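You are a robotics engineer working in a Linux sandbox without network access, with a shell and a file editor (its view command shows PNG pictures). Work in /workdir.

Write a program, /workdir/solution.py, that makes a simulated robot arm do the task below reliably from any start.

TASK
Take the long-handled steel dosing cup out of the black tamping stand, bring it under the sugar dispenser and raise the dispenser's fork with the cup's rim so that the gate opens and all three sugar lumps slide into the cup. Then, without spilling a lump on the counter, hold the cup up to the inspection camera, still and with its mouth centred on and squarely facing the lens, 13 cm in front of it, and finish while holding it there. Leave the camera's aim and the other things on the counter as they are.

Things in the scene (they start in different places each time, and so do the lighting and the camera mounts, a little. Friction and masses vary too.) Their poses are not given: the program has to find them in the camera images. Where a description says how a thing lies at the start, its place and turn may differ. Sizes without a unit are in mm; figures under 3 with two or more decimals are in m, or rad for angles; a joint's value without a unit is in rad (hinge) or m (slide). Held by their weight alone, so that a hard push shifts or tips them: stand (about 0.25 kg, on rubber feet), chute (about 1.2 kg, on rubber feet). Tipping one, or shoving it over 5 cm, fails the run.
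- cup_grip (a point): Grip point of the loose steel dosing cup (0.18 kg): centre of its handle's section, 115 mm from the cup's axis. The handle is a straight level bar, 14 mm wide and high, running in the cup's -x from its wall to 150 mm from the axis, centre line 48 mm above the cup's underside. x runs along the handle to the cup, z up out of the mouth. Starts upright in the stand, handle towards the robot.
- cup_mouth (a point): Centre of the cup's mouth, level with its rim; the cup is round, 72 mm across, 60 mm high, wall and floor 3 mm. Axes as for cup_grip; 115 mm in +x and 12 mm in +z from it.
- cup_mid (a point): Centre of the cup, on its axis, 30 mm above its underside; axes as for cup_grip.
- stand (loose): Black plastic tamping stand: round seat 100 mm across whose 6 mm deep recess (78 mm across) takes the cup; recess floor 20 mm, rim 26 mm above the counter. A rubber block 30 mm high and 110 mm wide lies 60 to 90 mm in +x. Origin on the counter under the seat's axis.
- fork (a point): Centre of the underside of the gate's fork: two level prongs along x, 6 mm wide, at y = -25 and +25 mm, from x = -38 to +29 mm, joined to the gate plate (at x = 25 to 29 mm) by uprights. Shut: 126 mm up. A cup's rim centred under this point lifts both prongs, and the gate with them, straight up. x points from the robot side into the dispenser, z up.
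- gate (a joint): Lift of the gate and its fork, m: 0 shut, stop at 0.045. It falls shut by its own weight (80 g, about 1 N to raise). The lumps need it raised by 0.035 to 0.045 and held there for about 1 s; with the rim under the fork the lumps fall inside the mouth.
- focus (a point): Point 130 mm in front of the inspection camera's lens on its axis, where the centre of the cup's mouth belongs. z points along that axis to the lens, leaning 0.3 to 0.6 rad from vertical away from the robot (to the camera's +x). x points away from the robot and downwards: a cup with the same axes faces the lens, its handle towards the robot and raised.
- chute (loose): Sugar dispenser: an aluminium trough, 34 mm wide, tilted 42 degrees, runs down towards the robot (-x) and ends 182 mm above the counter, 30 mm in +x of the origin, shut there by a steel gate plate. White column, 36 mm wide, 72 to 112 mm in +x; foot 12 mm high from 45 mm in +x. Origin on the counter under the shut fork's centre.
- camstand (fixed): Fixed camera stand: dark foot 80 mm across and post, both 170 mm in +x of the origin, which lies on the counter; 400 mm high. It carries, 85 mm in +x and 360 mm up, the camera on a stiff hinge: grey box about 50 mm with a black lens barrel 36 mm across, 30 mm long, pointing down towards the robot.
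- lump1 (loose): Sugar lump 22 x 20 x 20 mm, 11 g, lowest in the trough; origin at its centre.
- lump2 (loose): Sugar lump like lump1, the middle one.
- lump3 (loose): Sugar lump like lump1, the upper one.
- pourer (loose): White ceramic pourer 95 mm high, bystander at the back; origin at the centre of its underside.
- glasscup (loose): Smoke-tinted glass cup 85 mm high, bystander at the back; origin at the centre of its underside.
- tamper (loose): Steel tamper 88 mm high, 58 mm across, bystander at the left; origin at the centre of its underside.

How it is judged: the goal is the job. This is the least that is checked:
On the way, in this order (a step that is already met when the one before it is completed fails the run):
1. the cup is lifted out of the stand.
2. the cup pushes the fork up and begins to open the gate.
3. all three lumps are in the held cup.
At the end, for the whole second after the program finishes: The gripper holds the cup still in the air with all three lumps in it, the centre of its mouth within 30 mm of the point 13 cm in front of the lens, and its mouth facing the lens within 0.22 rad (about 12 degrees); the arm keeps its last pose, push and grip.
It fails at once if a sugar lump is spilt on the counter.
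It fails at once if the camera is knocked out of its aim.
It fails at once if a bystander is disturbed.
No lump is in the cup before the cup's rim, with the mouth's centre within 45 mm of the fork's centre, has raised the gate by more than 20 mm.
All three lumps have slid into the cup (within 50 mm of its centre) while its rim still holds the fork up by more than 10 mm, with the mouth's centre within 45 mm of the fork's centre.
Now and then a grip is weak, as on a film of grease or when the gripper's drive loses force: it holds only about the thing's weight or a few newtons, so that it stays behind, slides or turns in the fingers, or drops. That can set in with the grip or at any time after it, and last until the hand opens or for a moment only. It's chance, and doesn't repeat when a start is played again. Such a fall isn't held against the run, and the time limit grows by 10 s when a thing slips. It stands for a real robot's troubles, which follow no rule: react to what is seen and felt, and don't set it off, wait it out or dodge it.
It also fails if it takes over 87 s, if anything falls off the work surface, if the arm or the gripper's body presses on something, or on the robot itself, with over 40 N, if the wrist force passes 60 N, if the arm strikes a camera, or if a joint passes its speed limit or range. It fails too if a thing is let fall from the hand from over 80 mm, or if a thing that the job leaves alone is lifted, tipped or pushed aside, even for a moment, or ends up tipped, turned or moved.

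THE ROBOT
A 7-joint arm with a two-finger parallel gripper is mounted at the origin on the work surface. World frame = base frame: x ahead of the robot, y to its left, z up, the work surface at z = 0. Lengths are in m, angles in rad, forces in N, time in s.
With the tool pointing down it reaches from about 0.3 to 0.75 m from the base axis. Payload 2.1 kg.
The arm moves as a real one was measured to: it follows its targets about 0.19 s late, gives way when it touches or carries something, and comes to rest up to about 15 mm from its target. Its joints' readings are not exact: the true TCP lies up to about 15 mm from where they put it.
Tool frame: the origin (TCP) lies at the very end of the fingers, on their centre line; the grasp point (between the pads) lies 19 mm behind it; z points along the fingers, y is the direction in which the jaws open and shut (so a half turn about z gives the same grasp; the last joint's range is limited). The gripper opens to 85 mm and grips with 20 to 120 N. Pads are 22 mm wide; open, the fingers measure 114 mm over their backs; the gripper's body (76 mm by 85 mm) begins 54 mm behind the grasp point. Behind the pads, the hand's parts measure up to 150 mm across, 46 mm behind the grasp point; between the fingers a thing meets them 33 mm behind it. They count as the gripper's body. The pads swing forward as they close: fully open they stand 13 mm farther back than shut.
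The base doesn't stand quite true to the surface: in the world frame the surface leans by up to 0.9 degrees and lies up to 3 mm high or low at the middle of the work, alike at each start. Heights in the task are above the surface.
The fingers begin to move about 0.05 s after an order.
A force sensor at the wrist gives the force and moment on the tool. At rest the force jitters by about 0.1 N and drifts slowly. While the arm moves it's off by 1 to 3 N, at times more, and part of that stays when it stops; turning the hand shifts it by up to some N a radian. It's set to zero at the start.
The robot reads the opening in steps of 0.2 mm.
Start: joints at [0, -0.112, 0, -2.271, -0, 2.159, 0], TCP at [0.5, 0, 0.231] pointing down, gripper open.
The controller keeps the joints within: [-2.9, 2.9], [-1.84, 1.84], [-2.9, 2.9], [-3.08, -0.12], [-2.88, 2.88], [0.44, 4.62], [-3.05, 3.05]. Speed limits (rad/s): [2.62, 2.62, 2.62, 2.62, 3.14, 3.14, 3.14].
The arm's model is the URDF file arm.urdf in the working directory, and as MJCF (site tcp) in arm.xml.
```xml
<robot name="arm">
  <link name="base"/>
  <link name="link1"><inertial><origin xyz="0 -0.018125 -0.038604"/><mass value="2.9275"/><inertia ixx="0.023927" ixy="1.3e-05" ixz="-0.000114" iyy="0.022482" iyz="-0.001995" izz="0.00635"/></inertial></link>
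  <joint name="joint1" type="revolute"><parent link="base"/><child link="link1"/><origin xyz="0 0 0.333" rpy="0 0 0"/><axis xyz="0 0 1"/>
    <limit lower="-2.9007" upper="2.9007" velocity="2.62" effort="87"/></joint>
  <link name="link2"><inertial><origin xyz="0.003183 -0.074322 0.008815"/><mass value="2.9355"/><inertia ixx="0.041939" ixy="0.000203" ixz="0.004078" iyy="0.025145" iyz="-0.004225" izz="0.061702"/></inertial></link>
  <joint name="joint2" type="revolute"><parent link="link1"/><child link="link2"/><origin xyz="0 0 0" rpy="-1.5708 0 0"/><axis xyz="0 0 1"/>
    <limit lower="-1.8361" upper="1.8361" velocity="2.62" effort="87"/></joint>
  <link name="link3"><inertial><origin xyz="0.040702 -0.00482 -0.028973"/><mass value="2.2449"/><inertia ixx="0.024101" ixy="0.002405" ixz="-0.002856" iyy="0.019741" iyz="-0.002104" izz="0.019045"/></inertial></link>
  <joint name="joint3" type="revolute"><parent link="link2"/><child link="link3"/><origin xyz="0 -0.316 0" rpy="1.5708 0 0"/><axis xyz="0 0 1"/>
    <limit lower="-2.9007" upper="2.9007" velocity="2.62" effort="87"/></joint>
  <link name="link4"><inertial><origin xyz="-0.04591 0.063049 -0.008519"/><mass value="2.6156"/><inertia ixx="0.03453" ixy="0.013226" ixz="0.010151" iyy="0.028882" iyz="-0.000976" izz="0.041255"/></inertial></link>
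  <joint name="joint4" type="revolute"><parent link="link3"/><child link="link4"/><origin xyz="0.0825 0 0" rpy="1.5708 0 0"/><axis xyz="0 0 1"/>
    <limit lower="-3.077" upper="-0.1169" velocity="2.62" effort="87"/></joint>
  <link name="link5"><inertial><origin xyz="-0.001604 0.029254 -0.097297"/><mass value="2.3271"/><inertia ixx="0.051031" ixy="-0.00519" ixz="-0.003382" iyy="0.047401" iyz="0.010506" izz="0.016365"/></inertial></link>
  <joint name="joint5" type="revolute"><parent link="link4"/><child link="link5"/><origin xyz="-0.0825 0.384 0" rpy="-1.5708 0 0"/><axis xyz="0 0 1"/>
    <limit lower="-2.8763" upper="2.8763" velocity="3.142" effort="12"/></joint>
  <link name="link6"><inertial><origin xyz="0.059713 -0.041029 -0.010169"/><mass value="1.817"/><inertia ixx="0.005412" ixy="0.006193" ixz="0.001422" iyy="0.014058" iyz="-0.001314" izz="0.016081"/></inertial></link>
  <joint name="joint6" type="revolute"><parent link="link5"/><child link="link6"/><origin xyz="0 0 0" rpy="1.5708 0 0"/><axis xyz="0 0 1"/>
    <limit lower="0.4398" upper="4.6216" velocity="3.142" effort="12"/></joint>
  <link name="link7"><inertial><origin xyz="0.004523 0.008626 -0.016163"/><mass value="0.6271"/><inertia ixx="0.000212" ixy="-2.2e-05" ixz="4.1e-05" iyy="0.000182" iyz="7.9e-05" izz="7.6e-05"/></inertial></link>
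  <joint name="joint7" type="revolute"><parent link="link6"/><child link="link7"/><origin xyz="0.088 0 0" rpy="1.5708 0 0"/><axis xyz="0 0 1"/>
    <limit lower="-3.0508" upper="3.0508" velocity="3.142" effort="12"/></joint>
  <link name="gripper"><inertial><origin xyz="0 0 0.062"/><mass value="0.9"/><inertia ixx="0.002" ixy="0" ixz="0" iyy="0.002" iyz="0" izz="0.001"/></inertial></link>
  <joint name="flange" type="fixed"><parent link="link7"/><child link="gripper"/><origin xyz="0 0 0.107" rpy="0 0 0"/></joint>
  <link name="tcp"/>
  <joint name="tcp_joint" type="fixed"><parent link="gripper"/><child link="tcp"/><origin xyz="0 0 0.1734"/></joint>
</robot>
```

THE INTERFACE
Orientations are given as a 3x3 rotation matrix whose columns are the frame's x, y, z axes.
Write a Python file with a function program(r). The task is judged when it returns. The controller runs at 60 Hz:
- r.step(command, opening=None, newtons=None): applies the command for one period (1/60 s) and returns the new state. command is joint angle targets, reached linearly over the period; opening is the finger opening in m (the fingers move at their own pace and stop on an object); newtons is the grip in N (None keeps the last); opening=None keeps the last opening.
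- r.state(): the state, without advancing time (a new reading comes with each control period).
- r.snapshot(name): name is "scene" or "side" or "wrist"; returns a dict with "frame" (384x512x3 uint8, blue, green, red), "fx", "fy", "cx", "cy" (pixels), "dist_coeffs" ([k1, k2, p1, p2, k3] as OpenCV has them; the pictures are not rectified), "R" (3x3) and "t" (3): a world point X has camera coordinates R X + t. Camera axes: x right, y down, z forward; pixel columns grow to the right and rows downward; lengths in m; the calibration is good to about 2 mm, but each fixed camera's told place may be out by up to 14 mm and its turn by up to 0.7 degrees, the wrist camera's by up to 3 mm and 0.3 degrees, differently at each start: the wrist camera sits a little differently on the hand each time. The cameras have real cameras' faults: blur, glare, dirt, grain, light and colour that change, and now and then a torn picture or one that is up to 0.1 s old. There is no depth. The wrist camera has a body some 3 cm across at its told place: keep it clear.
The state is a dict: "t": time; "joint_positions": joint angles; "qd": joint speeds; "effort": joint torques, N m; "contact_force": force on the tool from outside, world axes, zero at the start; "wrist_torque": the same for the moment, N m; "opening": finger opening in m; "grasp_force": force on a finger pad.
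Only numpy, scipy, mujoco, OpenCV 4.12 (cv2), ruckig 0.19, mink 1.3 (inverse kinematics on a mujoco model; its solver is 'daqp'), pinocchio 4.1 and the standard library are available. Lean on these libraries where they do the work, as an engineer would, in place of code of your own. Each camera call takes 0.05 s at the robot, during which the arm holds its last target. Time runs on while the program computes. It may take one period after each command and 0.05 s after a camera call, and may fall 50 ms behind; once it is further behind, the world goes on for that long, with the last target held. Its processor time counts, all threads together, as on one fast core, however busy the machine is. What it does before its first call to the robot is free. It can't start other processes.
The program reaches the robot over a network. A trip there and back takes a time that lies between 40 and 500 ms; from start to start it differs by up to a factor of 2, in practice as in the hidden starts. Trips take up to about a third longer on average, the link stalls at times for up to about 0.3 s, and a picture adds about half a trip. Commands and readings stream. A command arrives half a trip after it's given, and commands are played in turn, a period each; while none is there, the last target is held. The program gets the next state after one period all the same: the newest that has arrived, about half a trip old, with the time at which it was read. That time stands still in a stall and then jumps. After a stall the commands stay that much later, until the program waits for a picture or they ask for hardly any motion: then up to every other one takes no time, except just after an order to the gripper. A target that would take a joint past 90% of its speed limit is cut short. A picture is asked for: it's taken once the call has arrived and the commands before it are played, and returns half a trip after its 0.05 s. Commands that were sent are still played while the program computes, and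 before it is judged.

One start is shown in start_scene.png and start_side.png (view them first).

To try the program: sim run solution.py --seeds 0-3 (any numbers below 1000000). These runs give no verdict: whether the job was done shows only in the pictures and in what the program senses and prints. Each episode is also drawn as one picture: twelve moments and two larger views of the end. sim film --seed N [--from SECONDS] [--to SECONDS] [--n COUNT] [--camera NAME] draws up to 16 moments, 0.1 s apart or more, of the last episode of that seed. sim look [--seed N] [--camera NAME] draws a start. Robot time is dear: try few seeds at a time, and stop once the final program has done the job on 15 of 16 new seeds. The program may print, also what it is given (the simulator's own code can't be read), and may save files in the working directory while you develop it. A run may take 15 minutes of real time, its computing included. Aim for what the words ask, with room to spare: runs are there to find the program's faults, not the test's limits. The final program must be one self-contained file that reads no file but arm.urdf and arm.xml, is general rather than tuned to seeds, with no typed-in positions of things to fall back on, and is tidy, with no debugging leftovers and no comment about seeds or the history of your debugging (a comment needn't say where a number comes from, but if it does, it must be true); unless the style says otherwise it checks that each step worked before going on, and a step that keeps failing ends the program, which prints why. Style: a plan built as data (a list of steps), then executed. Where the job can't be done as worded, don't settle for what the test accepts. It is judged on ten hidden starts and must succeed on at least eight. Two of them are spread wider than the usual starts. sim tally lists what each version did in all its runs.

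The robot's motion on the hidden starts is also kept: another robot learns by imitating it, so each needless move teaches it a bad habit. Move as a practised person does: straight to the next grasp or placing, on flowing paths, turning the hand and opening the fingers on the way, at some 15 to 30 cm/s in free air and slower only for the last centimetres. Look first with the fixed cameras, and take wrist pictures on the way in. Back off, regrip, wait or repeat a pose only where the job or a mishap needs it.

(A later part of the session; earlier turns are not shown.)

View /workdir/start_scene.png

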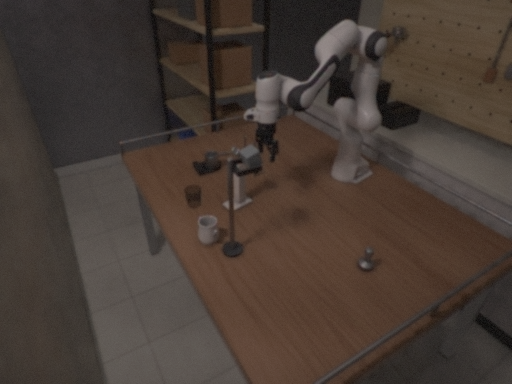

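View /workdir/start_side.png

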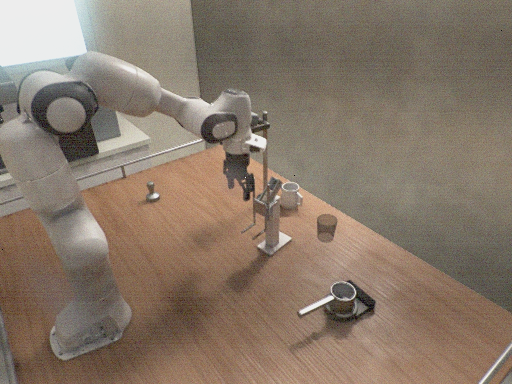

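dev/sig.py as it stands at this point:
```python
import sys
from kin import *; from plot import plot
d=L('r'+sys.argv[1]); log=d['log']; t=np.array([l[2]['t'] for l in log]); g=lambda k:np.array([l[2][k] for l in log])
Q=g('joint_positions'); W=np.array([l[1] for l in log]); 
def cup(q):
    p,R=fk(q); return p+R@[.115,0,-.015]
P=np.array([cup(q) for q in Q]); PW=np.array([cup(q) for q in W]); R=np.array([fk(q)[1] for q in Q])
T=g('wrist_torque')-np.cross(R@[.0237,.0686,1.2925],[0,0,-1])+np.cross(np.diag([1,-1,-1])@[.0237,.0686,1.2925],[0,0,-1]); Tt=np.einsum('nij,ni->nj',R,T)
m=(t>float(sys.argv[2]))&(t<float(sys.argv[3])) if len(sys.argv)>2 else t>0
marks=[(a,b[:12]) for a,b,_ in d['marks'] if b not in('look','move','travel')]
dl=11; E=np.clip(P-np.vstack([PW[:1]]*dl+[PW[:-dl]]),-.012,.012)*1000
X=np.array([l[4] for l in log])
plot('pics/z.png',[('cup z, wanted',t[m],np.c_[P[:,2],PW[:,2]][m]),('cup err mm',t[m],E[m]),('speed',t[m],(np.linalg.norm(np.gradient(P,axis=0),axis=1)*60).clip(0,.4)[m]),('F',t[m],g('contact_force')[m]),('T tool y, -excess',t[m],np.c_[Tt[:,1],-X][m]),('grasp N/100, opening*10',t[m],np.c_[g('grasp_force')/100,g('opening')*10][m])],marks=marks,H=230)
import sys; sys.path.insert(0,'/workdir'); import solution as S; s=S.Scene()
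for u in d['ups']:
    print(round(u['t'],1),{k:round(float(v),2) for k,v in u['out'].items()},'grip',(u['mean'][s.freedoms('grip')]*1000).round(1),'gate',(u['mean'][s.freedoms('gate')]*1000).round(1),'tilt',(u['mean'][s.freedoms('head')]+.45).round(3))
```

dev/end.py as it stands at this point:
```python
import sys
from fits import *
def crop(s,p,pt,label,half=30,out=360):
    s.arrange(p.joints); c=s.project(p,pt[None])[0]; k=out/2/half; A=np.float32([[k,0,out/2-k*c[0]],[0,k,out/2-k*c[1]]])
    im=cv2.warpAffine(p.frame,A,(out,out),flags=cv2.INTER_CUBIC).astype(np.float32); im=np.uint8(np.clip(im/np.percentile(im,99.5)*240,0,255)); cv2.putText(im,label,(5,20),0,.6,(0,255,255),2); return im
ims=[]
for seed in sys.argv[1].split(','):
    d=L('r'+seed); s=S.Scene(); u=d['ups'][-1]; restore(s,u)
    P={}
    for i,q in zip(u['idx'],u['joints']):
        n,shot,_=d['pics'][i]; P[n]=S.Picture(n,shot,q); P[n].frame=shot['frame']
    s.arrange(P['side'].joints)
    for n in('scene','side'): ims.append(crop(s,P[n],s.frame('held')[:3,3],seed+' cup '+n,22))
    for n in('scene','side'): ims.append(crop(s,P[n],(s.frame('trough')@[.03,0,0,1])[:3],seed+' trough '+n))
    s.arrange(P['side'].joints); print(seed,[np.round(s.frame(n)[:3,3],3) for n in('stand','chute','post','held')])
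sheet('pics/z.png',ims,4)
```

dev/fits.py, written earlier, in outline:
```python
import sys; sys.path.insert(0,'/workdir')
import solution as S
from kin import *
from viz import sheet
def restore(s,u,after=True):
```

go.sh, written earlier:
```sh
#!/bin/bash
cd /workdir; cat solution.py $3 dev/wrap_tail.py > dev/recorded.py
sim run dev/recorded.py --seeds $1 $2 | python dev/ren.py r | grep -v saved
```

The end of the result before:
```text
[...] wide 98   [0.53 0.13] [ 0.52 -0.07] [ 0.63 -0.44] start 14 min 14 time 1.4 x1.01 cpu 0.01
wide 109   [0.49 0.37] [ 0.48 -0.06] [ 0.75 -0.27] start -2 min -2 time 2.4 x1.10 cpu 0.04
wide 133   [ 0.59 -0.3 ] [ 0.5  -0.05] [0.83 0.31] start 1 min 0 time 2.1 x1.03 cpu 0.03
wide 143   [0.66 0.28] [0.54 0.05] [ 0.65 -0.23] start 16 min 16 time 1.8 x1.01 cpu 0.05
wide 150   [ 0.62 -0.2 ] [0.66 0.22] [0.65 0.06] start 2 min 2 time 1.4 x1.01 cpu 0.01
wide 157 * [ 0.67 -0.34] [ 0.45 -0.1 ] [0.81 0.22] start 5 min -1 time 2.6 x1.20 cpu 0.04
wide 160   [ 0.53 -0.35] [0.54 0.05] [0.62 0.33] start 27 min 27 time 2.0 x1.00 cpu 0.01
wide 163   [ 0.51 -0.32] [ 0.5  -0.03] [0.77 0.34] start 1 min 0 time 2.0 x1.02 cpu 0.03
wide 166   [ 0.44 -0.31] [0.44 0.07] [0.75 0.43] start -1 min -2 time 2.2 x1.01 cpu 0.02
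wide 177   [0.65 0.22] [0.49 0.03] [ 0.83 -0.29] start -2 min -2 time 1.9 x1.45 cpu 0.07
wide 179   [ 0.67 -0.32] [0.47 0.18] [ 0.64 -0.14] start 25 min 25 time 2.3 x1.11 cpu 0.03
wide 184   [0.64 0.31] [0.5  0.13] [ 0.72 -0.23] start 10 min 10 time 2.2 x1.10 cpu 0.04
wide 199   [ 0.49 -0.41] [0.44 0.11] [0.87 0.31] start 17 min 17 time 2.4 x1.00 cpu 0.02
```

```bash
cd /workdir && mk(){ (echo "WHEN,AFTER,FOR,LOOSE='$2',$3,$4,$5"; cat dev/inj_a.py) > dev/inj_$1.py; }
mk a carry_to_camera 85 7 "(0.0139,20)"; mk b carry_to_camera 60 9999 "(0.0136,20)"; mk c raise_fork 25 9999 "(0.0139,20)"; mk d grip_handle 1 9999 "(0.0136,20)"
export OMP_NUM_THREADS=1 OPENBLAS_NUM_THREADS=1; for p in 7:a 36:b 38:c 47:d; do s=${p%:*}; dev/go.sh $s "" dev/inj_${p#*:}.py; python dev/sig.py $s | tail -n +6; cp pics/z.png pics/z$s.png; done
```

```text
seed 7: ran (16.69 s, 1.27 s of it while the program computed)
  peaks (forces smoothed over 0.04 s; joint_speed as a share of its limit): {'wrist_N': 3.3, 'joint_speed': 0.38}
  printed:
    gate held 39 mm up
    holding the cup 2 mm and 0.00 rad from the camera's focus, as seen
    end t 15.2167
seed 7 drawn, picture: /workdir/pics/film_84_7.png
1 run
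3.7 {'cup': 1.01, 'pads': 1.02, 'column': 0.0, 'stand': 0.67, 'post': 0.0} grip [0. 0. 0. 0. 0. 0.] gate [0.] tilt [0.444]
8.6 {'held': 0.67, 'column': 0.46, 'stand': 0.61, 'post': 0.41} grip [ 0.9 -0.1  0.3  0.6  2.7  0.5] gate [0.] tilt [0.442]
11.3 {'held': 0.51, 'column': 0.42, 'stand': 0.61, 'post': 0.44} grip [ 0.8 -0.1  0.7  1.3 94.7  1.6] gate [40.6] tilt [0.443]
15.2 {'held': 0.58, 'column': 0.46, 'stand': 0.63, 'post': 0.44} grip [ 0.8 -0.1  0.4  1.2 96.8  2.8] gate [0.] tilt [0.444]
seed 36: ran (15.97 s, 1.02 s of it while the program computed)
  peaks (forces smoothed over 0.04 s; joint_speed as a share of its limit): {'wrist_N': 2.98, 'joint_speed': 0.34}
  printed:
    gate held 38 mm up
    holding the cup 2 mm and 0.00 rad from the camera's focus, as seen
    end t 14.5667
seed 36 drawn, picture: /workdir/pics/film_85_36.png
1 run
2.6 {'cup': 0.91, 'pads': 1.01, 'column': 0.7, 'stand': 0.64, 'post': 0.0} grip [0. 0. 0. 0. 0. 0.] gate [-0.] tilt [0.316]
7.4 {'held': 0.66, 'column': 0.47, 'stand': 0.63, 'post': 0.52} grip [ 0.9 -0.2  0.7 -0.1 12.6  1.7] gate [-0.] tilt [0.31]
10.1 {'held': 0.66, 'column': 0.49, 'stand': 0.64, 'post': 0.53} grip [  1.   -0.1   0.5  -0.9 108.2   1.5] gate [39.] tilt [0.306]
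14.5 {'held': 0.61, 'column': 0.54, 'stand': 0.64, 'post': 0.5} grip [  1.   -0.1   0.6  -0.9 106.    1.6] gate [-0.] tilt [0.304]
seed 38: ran (16.91 s, 1.47 s of it while the program computed)
  peaks (forces smoothed over 0.04 s; joint_speed as a share of its limit): {'wrist_N': 3.38, 'joint_speed': 0.41}
  printed:
    gate held 39 mm up
    holding the cup 1 mm and 0.00 rad from the camera's focus, as seen
    end t 15.5
seed 38 drawn, picture: /workdir/pics/film_86_38.png
1 run
3.5 {'cup': 0.96, 'pads': 0.97, 'column': 0.0, 'stand': 0.63, 'post': 0.0} grip [0. 0. 0. 0. 0. 0.] gate [0.] tilt [0.383]
9.3 {'held': 0.59, 'column': 0.5, 'stand': 0.51, 'post': 0.46} grip [ 0.6 -0.1  1.2  0.1  8.4  2.6] gate [-0.] tilt [0.38]
12.0 {'held': 0.55, 'column': 0.46, 'stand': 0.4, 'post': 0.45} grip [  0.9  -0.    0.6  -0.6 102.9   2.3] gate [37.5] tilt [0.379]
15.4 {'held': 0.56, 'column': 0.56, 'stand': 0.58, 'post': 0.46} grip [  0.7   0.    0.8  -0.4 103.9   2.7] gate [-0.] tilt [0.378]
seed 47: ran (18.83 s, 1.38 s of it while the program computed)
  peaks (forces smoothed over 0.04 s; joint_speed as a share of its limit): {'wrist_N': 2.86, 'joint_speed': 0.39}
  printed:
    gate held 42 mm up
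    holding the cup 2 mm and 0.00 rad from the camera's focus, as seen
    end t 17.3333
seed 47 drawn, picture: /workdir/pics/film_87_47.png
1 run
3.4 {'cup': 0.95, 'pads': 1.0, 'column': 0.0, 'stand': 0.68, 'post': 0.0} grip [0. 0. 0. 0. 0. 0.] gate [-0.] tilt [0.529]
9.3 {'held': 0.58, 'column': 0.39, 'stand': 0.47, 'post': 0.44} grip [ 0.1 -0.2 -1.   0.6 10.7  2.6] gate [0.] tilt [0.534]
12.2 {'held': 0.45, 'column': 0.41, 'stand': 0.51, 'post': 0.43} grip [ 0.  -0.2 -0.2  0.5 84.1  3.4] gate [38.8] tilt [0.536]
17.2 {'held': 0.52, 'column': 0.45, 'stand': 0.59, 'post': 0.45} grip [-0.1 -0.1 -0.2  0.6 88.8  3.8] gate [0.] tilt [0.537]
cat: dev/inj_a.py: input file is output file
```

```bash
cd /workdir && tail -n +2 dev/inj_mid.py > dev/template.py; cat > dev/mk.sh <<'E'
#!/bin/bash
# mk.sh SEED WHEN AFTER FOR OPENING
cd /workdir; export OMP_NUM_THREADS=1 OPENBLAS_NUM_THREADS=1
(echo "WHEN,AFTER,FOR,LOOSE='$2',$3,$4,($5,20)"; cat dev/template.py) > dev/inj.py
dev/go.sh $1 "" dev/inj.py; python dev/sig.py $1 | tail -n +7; cp pics/z.png pics/z$1.png
E
chmod +x dev/mk.sh; dev/mk.sh 12 carry_to_camera 85 7 0.0139; dev/mk.sh 13 carry_to_camera 60 9999 0.0136; dev/mk.sh 14 raise_fork 25 9999 0.0139; dev/mk.sh 15 grip_handle 1 9999 0.0136
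```

```text
seed 12: ran (16.95 s, 1.02 s of it while the program computed)
  peaks (forces smoothed over 0.04 s; joint_speed as a share of its limit): {'wrist_N': 2.88, 'joint_speed': 0.26}
  printed:
    gate held 40 mm up
    inject at 11.43
    12.1 s, carry the cup to the camera: the cup slipped
    holding the cup 2 mm and 0.00 rad from the camera's focus, as seen
    end t 15.55
seed 12 drawn, picture: /workdir/pics/film_88_12.png
1 run
7.4 {'held': 0.69, 'column': 0.43, 'stand': 0.62, 'post': 0.47} grip [-0.2 -0.2 -0.7  0.3 -2.   0.9] gate [0.] tilt [0.377]
10.0 {'held': 0.66, 'column': 0.42, 'stand': 0.7, 'post': 0.45} grip [-0.1 -0.2 -0.9  0.4 77.6  0.8] gate [40.] tilt [0.376]
13.0 {'held': 0.61} grip [ -0.1  -0.2  -1.    0.8 217.5   1.1] gate [0.] tilt [0.377]
15.5 {'held': 0.62, 'column': 0.46, 'stand': 0.64, 'post': 0.54} grip [ -0.2  -0.2  -0.8   0.6 216.2   1. ] gate [0.] tilt [0.377]
seed 13: ran (27.41 s, 1.64 s of it while the program computed)
  peaks (forces smoothed over 0.04 s; joint_speed as a share of its limit): {'wrist_N': 3.37, 'joint_speed': 0.41}
  printed:
    gate held 38 mm up
    inject at 13.12
    13.9 s, carry the cup to the camera: the cup slipped
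    15.0 s, inspect the grip: the grip is weak or empty
    holding the cup 1 mm and 0.00 rad from the camera's focus, as seen
    end t 25.95
seed 13 drawn, picture: /workdir/pics/film_89_13.png
1 run
9.1 {'held': 0.66, 'column': 0.52, 'stand': 0.62, 'post': 0.49} grip [ 0.7 -0.1  0.7  0.7  3.9  0.4] gate [0.] tilt [0.351]
12.1 {'held': 0.64, 'column': 0.49, 'stand': 0.61, 'post': 0.53} grip [  0.6  -0.1   0.8   1.5 105.3   1.1] gate [39.5] tilt [0.351]
15.1 {'held': 0.59} grip [  0.5  -0.1   1.2   1.6 100.9   1.6] gate [0.] tilt [0.351]
20.2 {'cup': 0.86, 'stand': 0.62} grip [  0.6  -0.1   1.1   1.6 101.5   1.6] gate [0.] tilt [0.351]
20.5 {'cup': 0.98, 'pads': 0.98, 'column': 0.88, 'stand': 0.0, 'post': 0.0} grip [  0.5  -0.1   1.2   1.6 101.4   1.7] gate [0.] tilt [0.351]
25.8 {'held': 0.61, 'column': 0.52, 'stand': 0.62, 'post': 0.51} grip [ 0.4 -0.3  1.1 -0.4  4.6  1.5] gate [0.] tilt [0.353]
seed 14: ran (31.12 s, 1.86 s of it while the program computed)
  peaks (forces smoothed over 0.04 s; joint_speed as a share of its limit): {'wrist_N': 3.53, 'joint_speed': 0.4}
  printed:
    inject at 8.39
    9.1 s, raise the fork: the cup slipped
    10.1 s, inspect the grip: the grip is weak or empty
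    19.0 s, carry the cup under the fork: the cup slipped
    gate held 40 mm up
    holding the cup 2 mm and 0.00 rad from the camera's focus, as seen
    end t 29.6833
seed 14 drawn, picture: /workdir/pics/film_90_14.png
1 run
8.0 {'held': 0.64, 'column': 0.46, 'stand': 0.52, 'post': 0.48} grip [ 0.7  0.  -0.2  0.3  8.1 -0.7] gate [-0.] tilt [0.526]
10.2 {'held': 0.59} grip [ -0.1   0.   -0.7   0.2 643.3  -0.7] gate [-0.] tilt [0.526]
15.3 {'cup': 0.8, 'stand': 0.43} grip [ -0.    0.   -0.8   0.3 643.2  -0.8] gate [-0.] tilt [0.525]
15.5 {'cup': 0.89, 'pads': 0.94, 'column': 0.62, 'stand': 0.0, 'post': 0.0} grip [ -0.1  -0.   -0.7   0.2 643.   -0.8] gate [-0.] tilt [0.525]
20.2 {'held': 0.66} grip [ -0.6  -0.1  -0.6   0.3 101.2   0.2] gate [-0.] tilt [0.525]
22.3 {'held': 0.61, 'column': 0.46, 'stand': 0.43, 'post': 0.47} grip [ -0.6  -0.1  -0.7   0.7 102.5   0. ] gate [-0.] tilt [0.529]
25.0 {'held': 0.54, 'column': 0.47, 'stand': 0.67, 'post': 0.48} grip [ -0.6  -0.   -0.3   0.9 197.6   0.4] gate [38.3] tilt [0.535]
29.6 {'held': 0.65, 'column': 0.54, 'stand': 0.59, 'post': 0.54} grip [ -0.6  -0.   -0.4   0.7 199.2   1. ] gate [-0.] tilt [0.538]
seed 15: ran (21.16 s, 1.17 s of it while the program computed)
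  peaks (forces smoothed over 0.04 s; joint_speed as a share of its limit): {'wrist_N': 3.65, 'joint_speed': 0.39}
  printed:
    inject at 5.84
    7.1 s, grip the handle: the fingers have no firm hold of the handle
    gate held 36 mm up
    holding the cup 3 mm and 0.00 rad from the camera's focus, as seen
    end t 19.6917
seed 15 drawn, picture: /workdir/pics/film_91_15.png
1 run
12.8 {'held': 0.62, 'column': 0.41, 'stand': 0.51, 'post': 0.29} grip [-0.8 -0.1 -0.3  0.4  5.8  1. ] gate [0.] tilt [0.557]
15.9 {'held': 0.59, 'column': 0.44, 'stand': 0.52, 'post': 0.28} grip [ -0.7  -0.1  -0.3   0.5 120.6   0.8] gate [38.8] tilt [0.561]
19.6 {'held': 0.54, 'column': 0.51, 'stand': 0.44, 'post': 0.37} grip [ -0.8  -0.1   0.1   0.7 115.5   0.7] gate [0.] tilt [0.562]
```

```bash
cd /workdir && export OMP_NUM_THREADS=1 OPENBLAS_NUM_THREADS=1; python dev/sig.py 14 16 20 >/dev/null; cp pics/z.png pics/z2.png; python dev/end.py 12,13,14,15
```

View /workdir/pics/z2.png

View /workdir/pics/z.png

```text
12 [array([ 0.546, -0.186, -0.   ]), array([0.588, 0.016, 0.001]), array([0.662, 0.424, 0.003]), array([0.517, 0.421, 0.214])]
13 [array([ 0.615, -0.326, -0.003]), array([ 0.569, -0.077, -0.001]), array([0.776, 0.284, 0.001]), array([0.636, 0.27 , 0.211])]
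14 [array([ 0.559, -0.099, -0.   ]), array([ 0.569, -0.307, -0.001]), array([0.739, 0.159, 0.001]), array([0.574, 0.18 , 0.222])]
15 [array([0.514, 0.385, 0.002]), array([ 0.59 , -0.21 , -0.001]), array([0.672, 0.068, 0.001]), array([0.506, 0.043, 0.225])]
```

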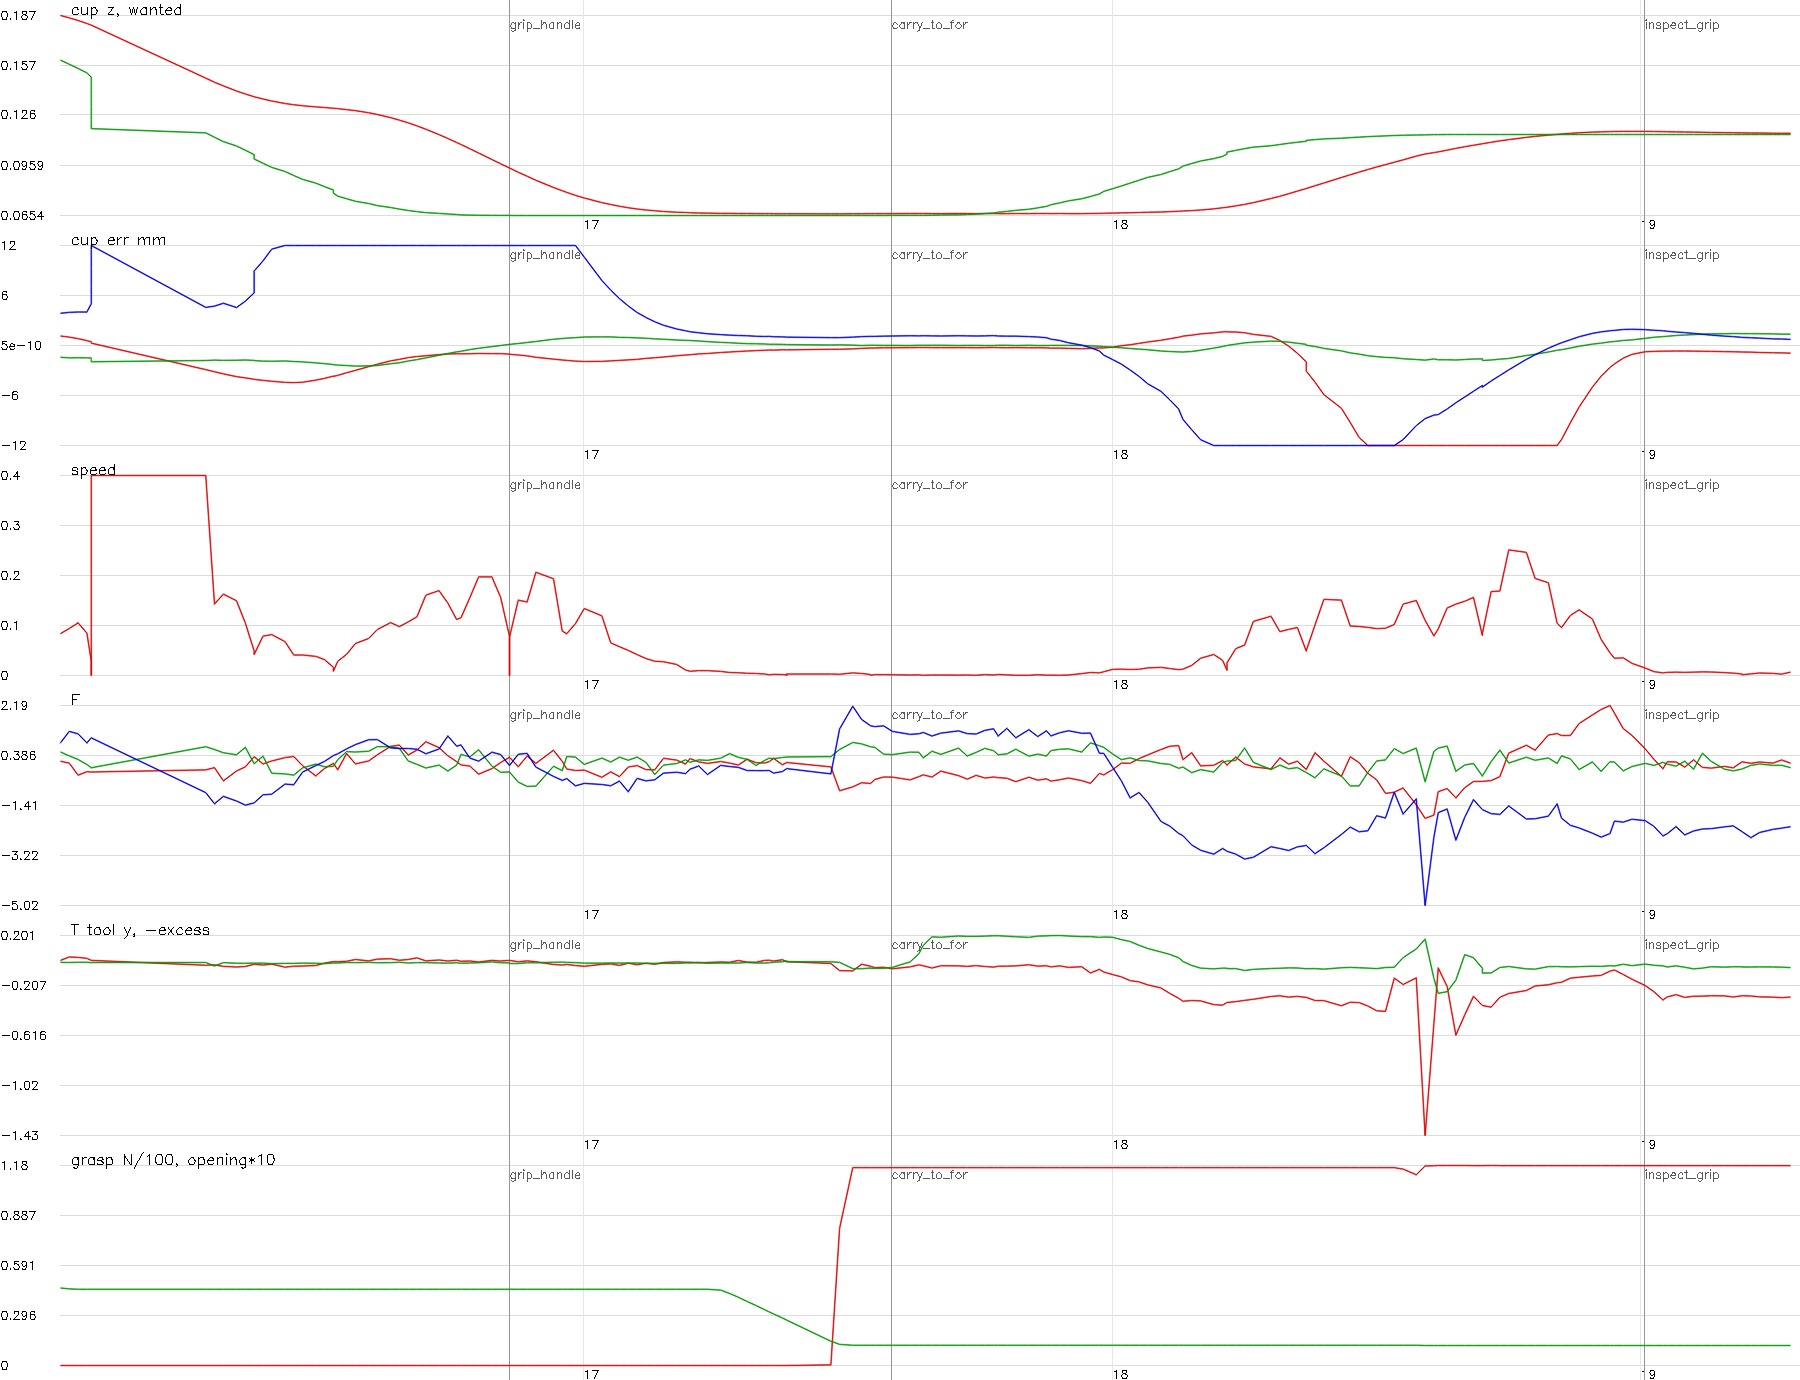

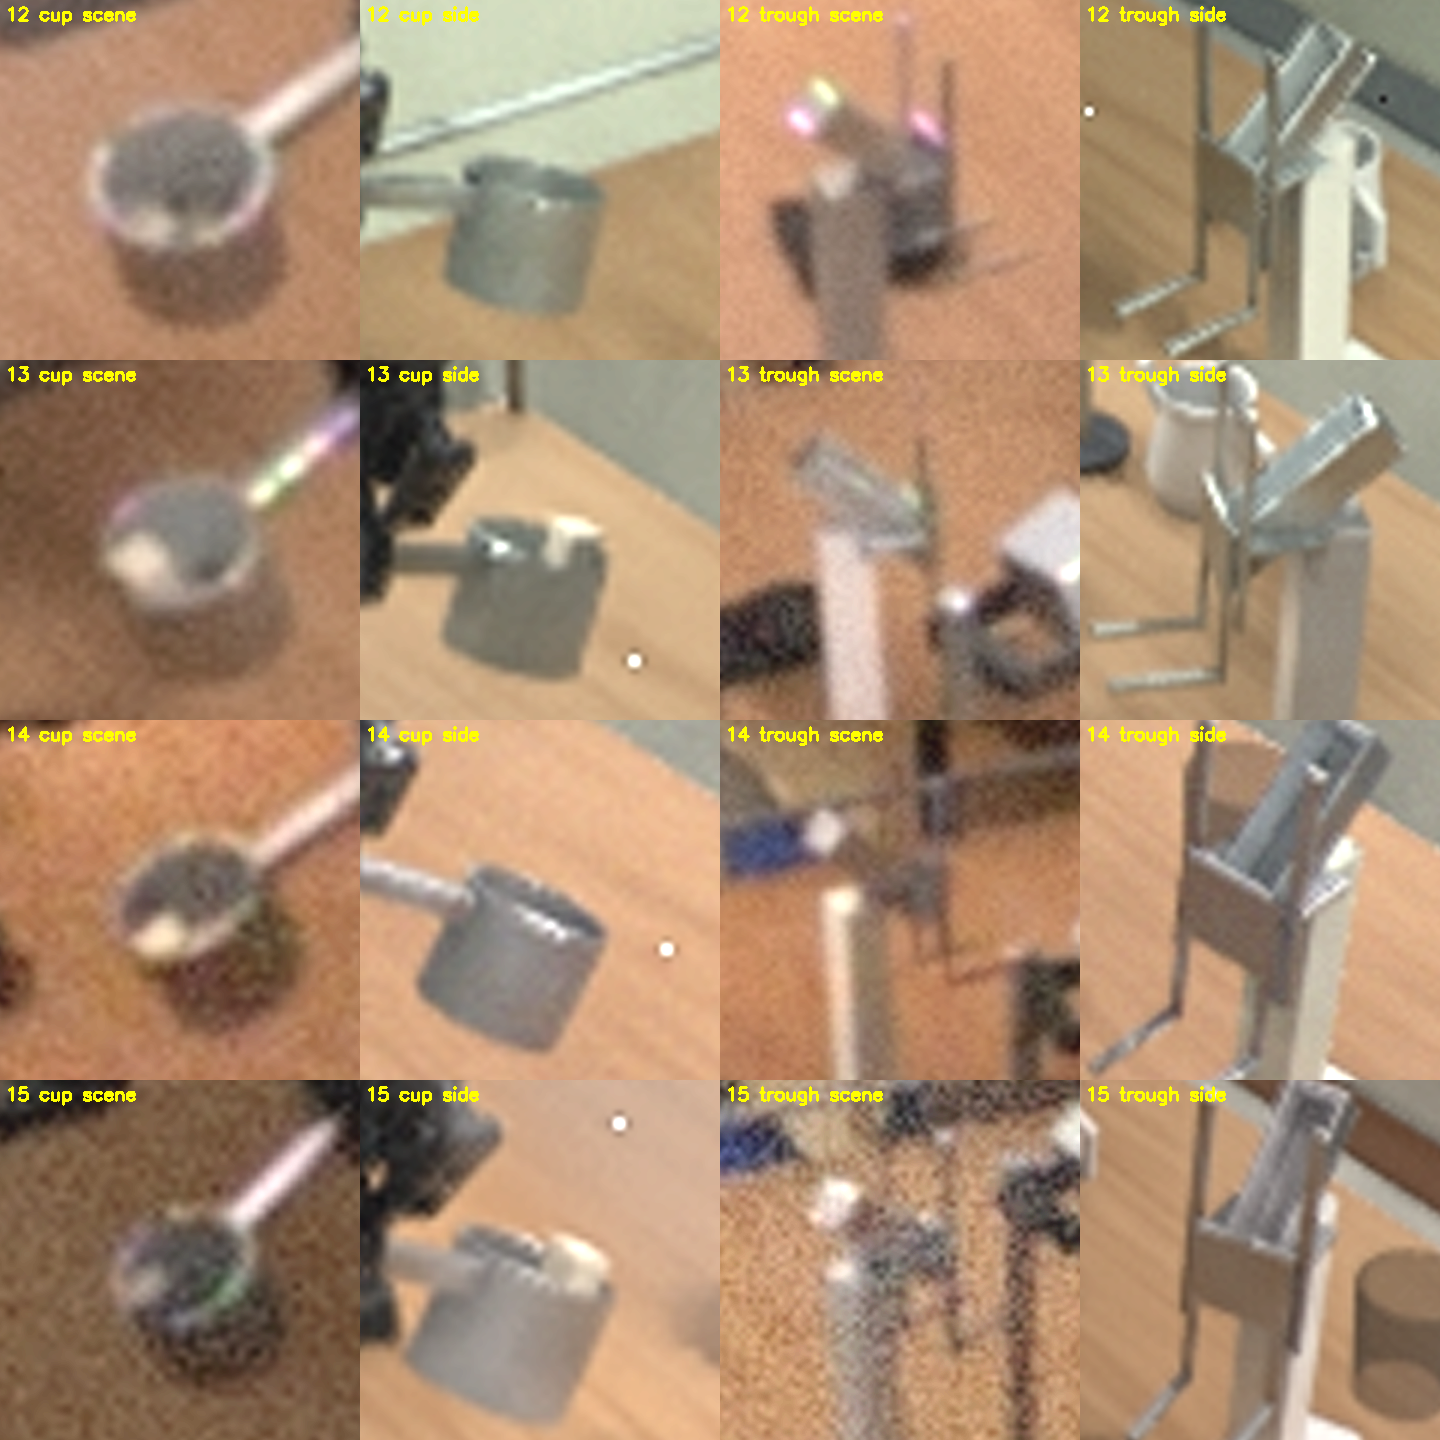

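```bash
cd /workdir && export OMP_NUM_THREADS=1 OPENBLAS_NUM_THREADS=1; cat > dev/t_looks.py <<'E'
from fits import *
import glob,re
s=S.Scene()
for f in sorted(glob.glob('data/r[0-9]*.pkl')):
    d=pickle.load(open(f,'rb')); txt=''
    for u in d['ups']:
        if len(u['mean'])!=len(s.mean): break
        if len(u['things'])<4 or u['things'][0] not in('held','cup'): continue
        rel=[]
        for after in(False,True):
            restore(s,u,after); s.arrange(u['joints'][0])
            if u['things'][0]=='cup': rel.append(np.linalg.inv(s.frame('gripper'))@s.frame('cup')@S.GRIP_IN_CUP); k='hover'
            elif np.linalg.norm((s.frame('held')-s.frame('chute'))[:2,3])<.03: rel.append(np.linalg.inv(s.frame('chute'))@s.frame('held')); k='fork' if rel[0][2,3]<.125 else 'top'
            else: rel.append(np.linalg.inv(s.frame('head')@S.pose((0,0,-.16)))@s.frame('held')); k='cam'
        txt+=f' {k} {((rel[1]-rel[0])[:3,3]*1000).round(0)}'+(f'@{(rel[1][:2,3]*1000).round(0)}' if k=='top' else '')
    if txt: print(f[5:-4],txt)
E
python dev/t_looks.py; sim tally | tail -12
```

```text
r12  hover [-1. -0.  2.] fork [-1. -1. -2.] top [-0. -0.  1.]@[ 3. -0.] cam [-1.  0. -1.]
r13  hover [-2.  1.  1.] fork [ 0. -1. -0.] top [-0.  0. -1.]@[ 4. -0.] hover [-0.  0.  1.] cam [ 0. -0. -0.]
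r14  hover [-2. -3. -0.] fork [ 0.  0. -2.] hover [-0. -0.  0.] fork [ 0.  0. -0.] top [-0. -1.  0.]@[ 2. -1.] cam [ 0.  1. -1.]
r15  hover [ 6.  1. -3.] fork [-1.  1. -2.] top [ 0. -1.  1.]@[ 4. -1.] cam [ 0. -1.  2.]
r36  hover [ 2.  2. -0.] fork [ 0. -0. -2.] top [-1.  0. -1.]@[3. 0.] cam [-0. -0.  1.]
r38  hover [4. 3. 1.] fork [ 1.  1. -0.] top [ 1. -0. -1.]@[ 4. -0.] cam [-0. -0.  0.]
r47  hover [ 0.  1. -1.] fork [-0.  1. -3.] top [ 0.  0. -0.]@[ 4. -0.] cam [-1.  1. -2.]
r63  hover [ 0. -0. -1.] fork [-0. -2. -1.] top [-0.  0.  1.]@[ 3. -0.] cam [-1. -1. -2.]
r7  hover [ 0. -1. -0.] fork [-0. -1. -1.] top [-0. -0. -3.]@[3. 0.] cam [-1.  1. -1.]
version 12, dev/recorded.py: 1 runs, on seeds 9; peak wrist force 3 N, highest fall 62 mm, largest shift of a thing to be left alone 0 mm
version 13, dev/recorded.py: 1 runs, on seeds 10; peak wrist force 8 N, highest fall 61 mm, largest shift of a thing to be left alone 0 mm
version 14, dev/recorded.py: 1 runs, on seeds 63; peak wrist force 3 N, highest fall 57 mm, largest shift of a thing to be left alone 0 mm
version 15, dev/recorded.py: 1 runs, on seeds 7; peak wrist force 3 N, highest fall 63 mm, largest shift of a thing to be left alone 0 mm
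version 16, dev/recorded.py: 1 runs, on seeds 36; peak wrist force 3 N, highest fall 58 mm, largest shift of a thing to be left alone 0 mm
version 17, dev/recorded.py: 1 runs, on seeds 38; peak wrist force 3 N, highest fall 58 mm, largest shift of a thing to be left alone 0 mm
version 18, dev/recorded.py: 1 runs, on seeds 47; peak wrist force 3 N, highest fall 61 mm, largest shift of a thing to be left alone 0 mm
version 19, dev/recorded.py: 1 runs, on seeds 12; peak wrist force 3 N, highest fall 59 mm, largest shift of a thing to be left alone 0 mm
version 20, dev/recorded.py: 1 runs, on seeds 13; peak wrist force 3 N, highest fall 53 mm, largest shift of a thing to be left alone 0 mm
version 21, dev/recorded.py: 1 runs, on seeds 14; peak wrist force 4 N, highest fall 62 mm, largest shift of a thing to be left alone 0 mm
version 22, dev/recorded.py: 1 runs, on seeds 15; peak wrist force 4 N, highest fall 49 mm, largest shift of a thing to be left alone 0 mm
The program as it stands hasn't run.
```

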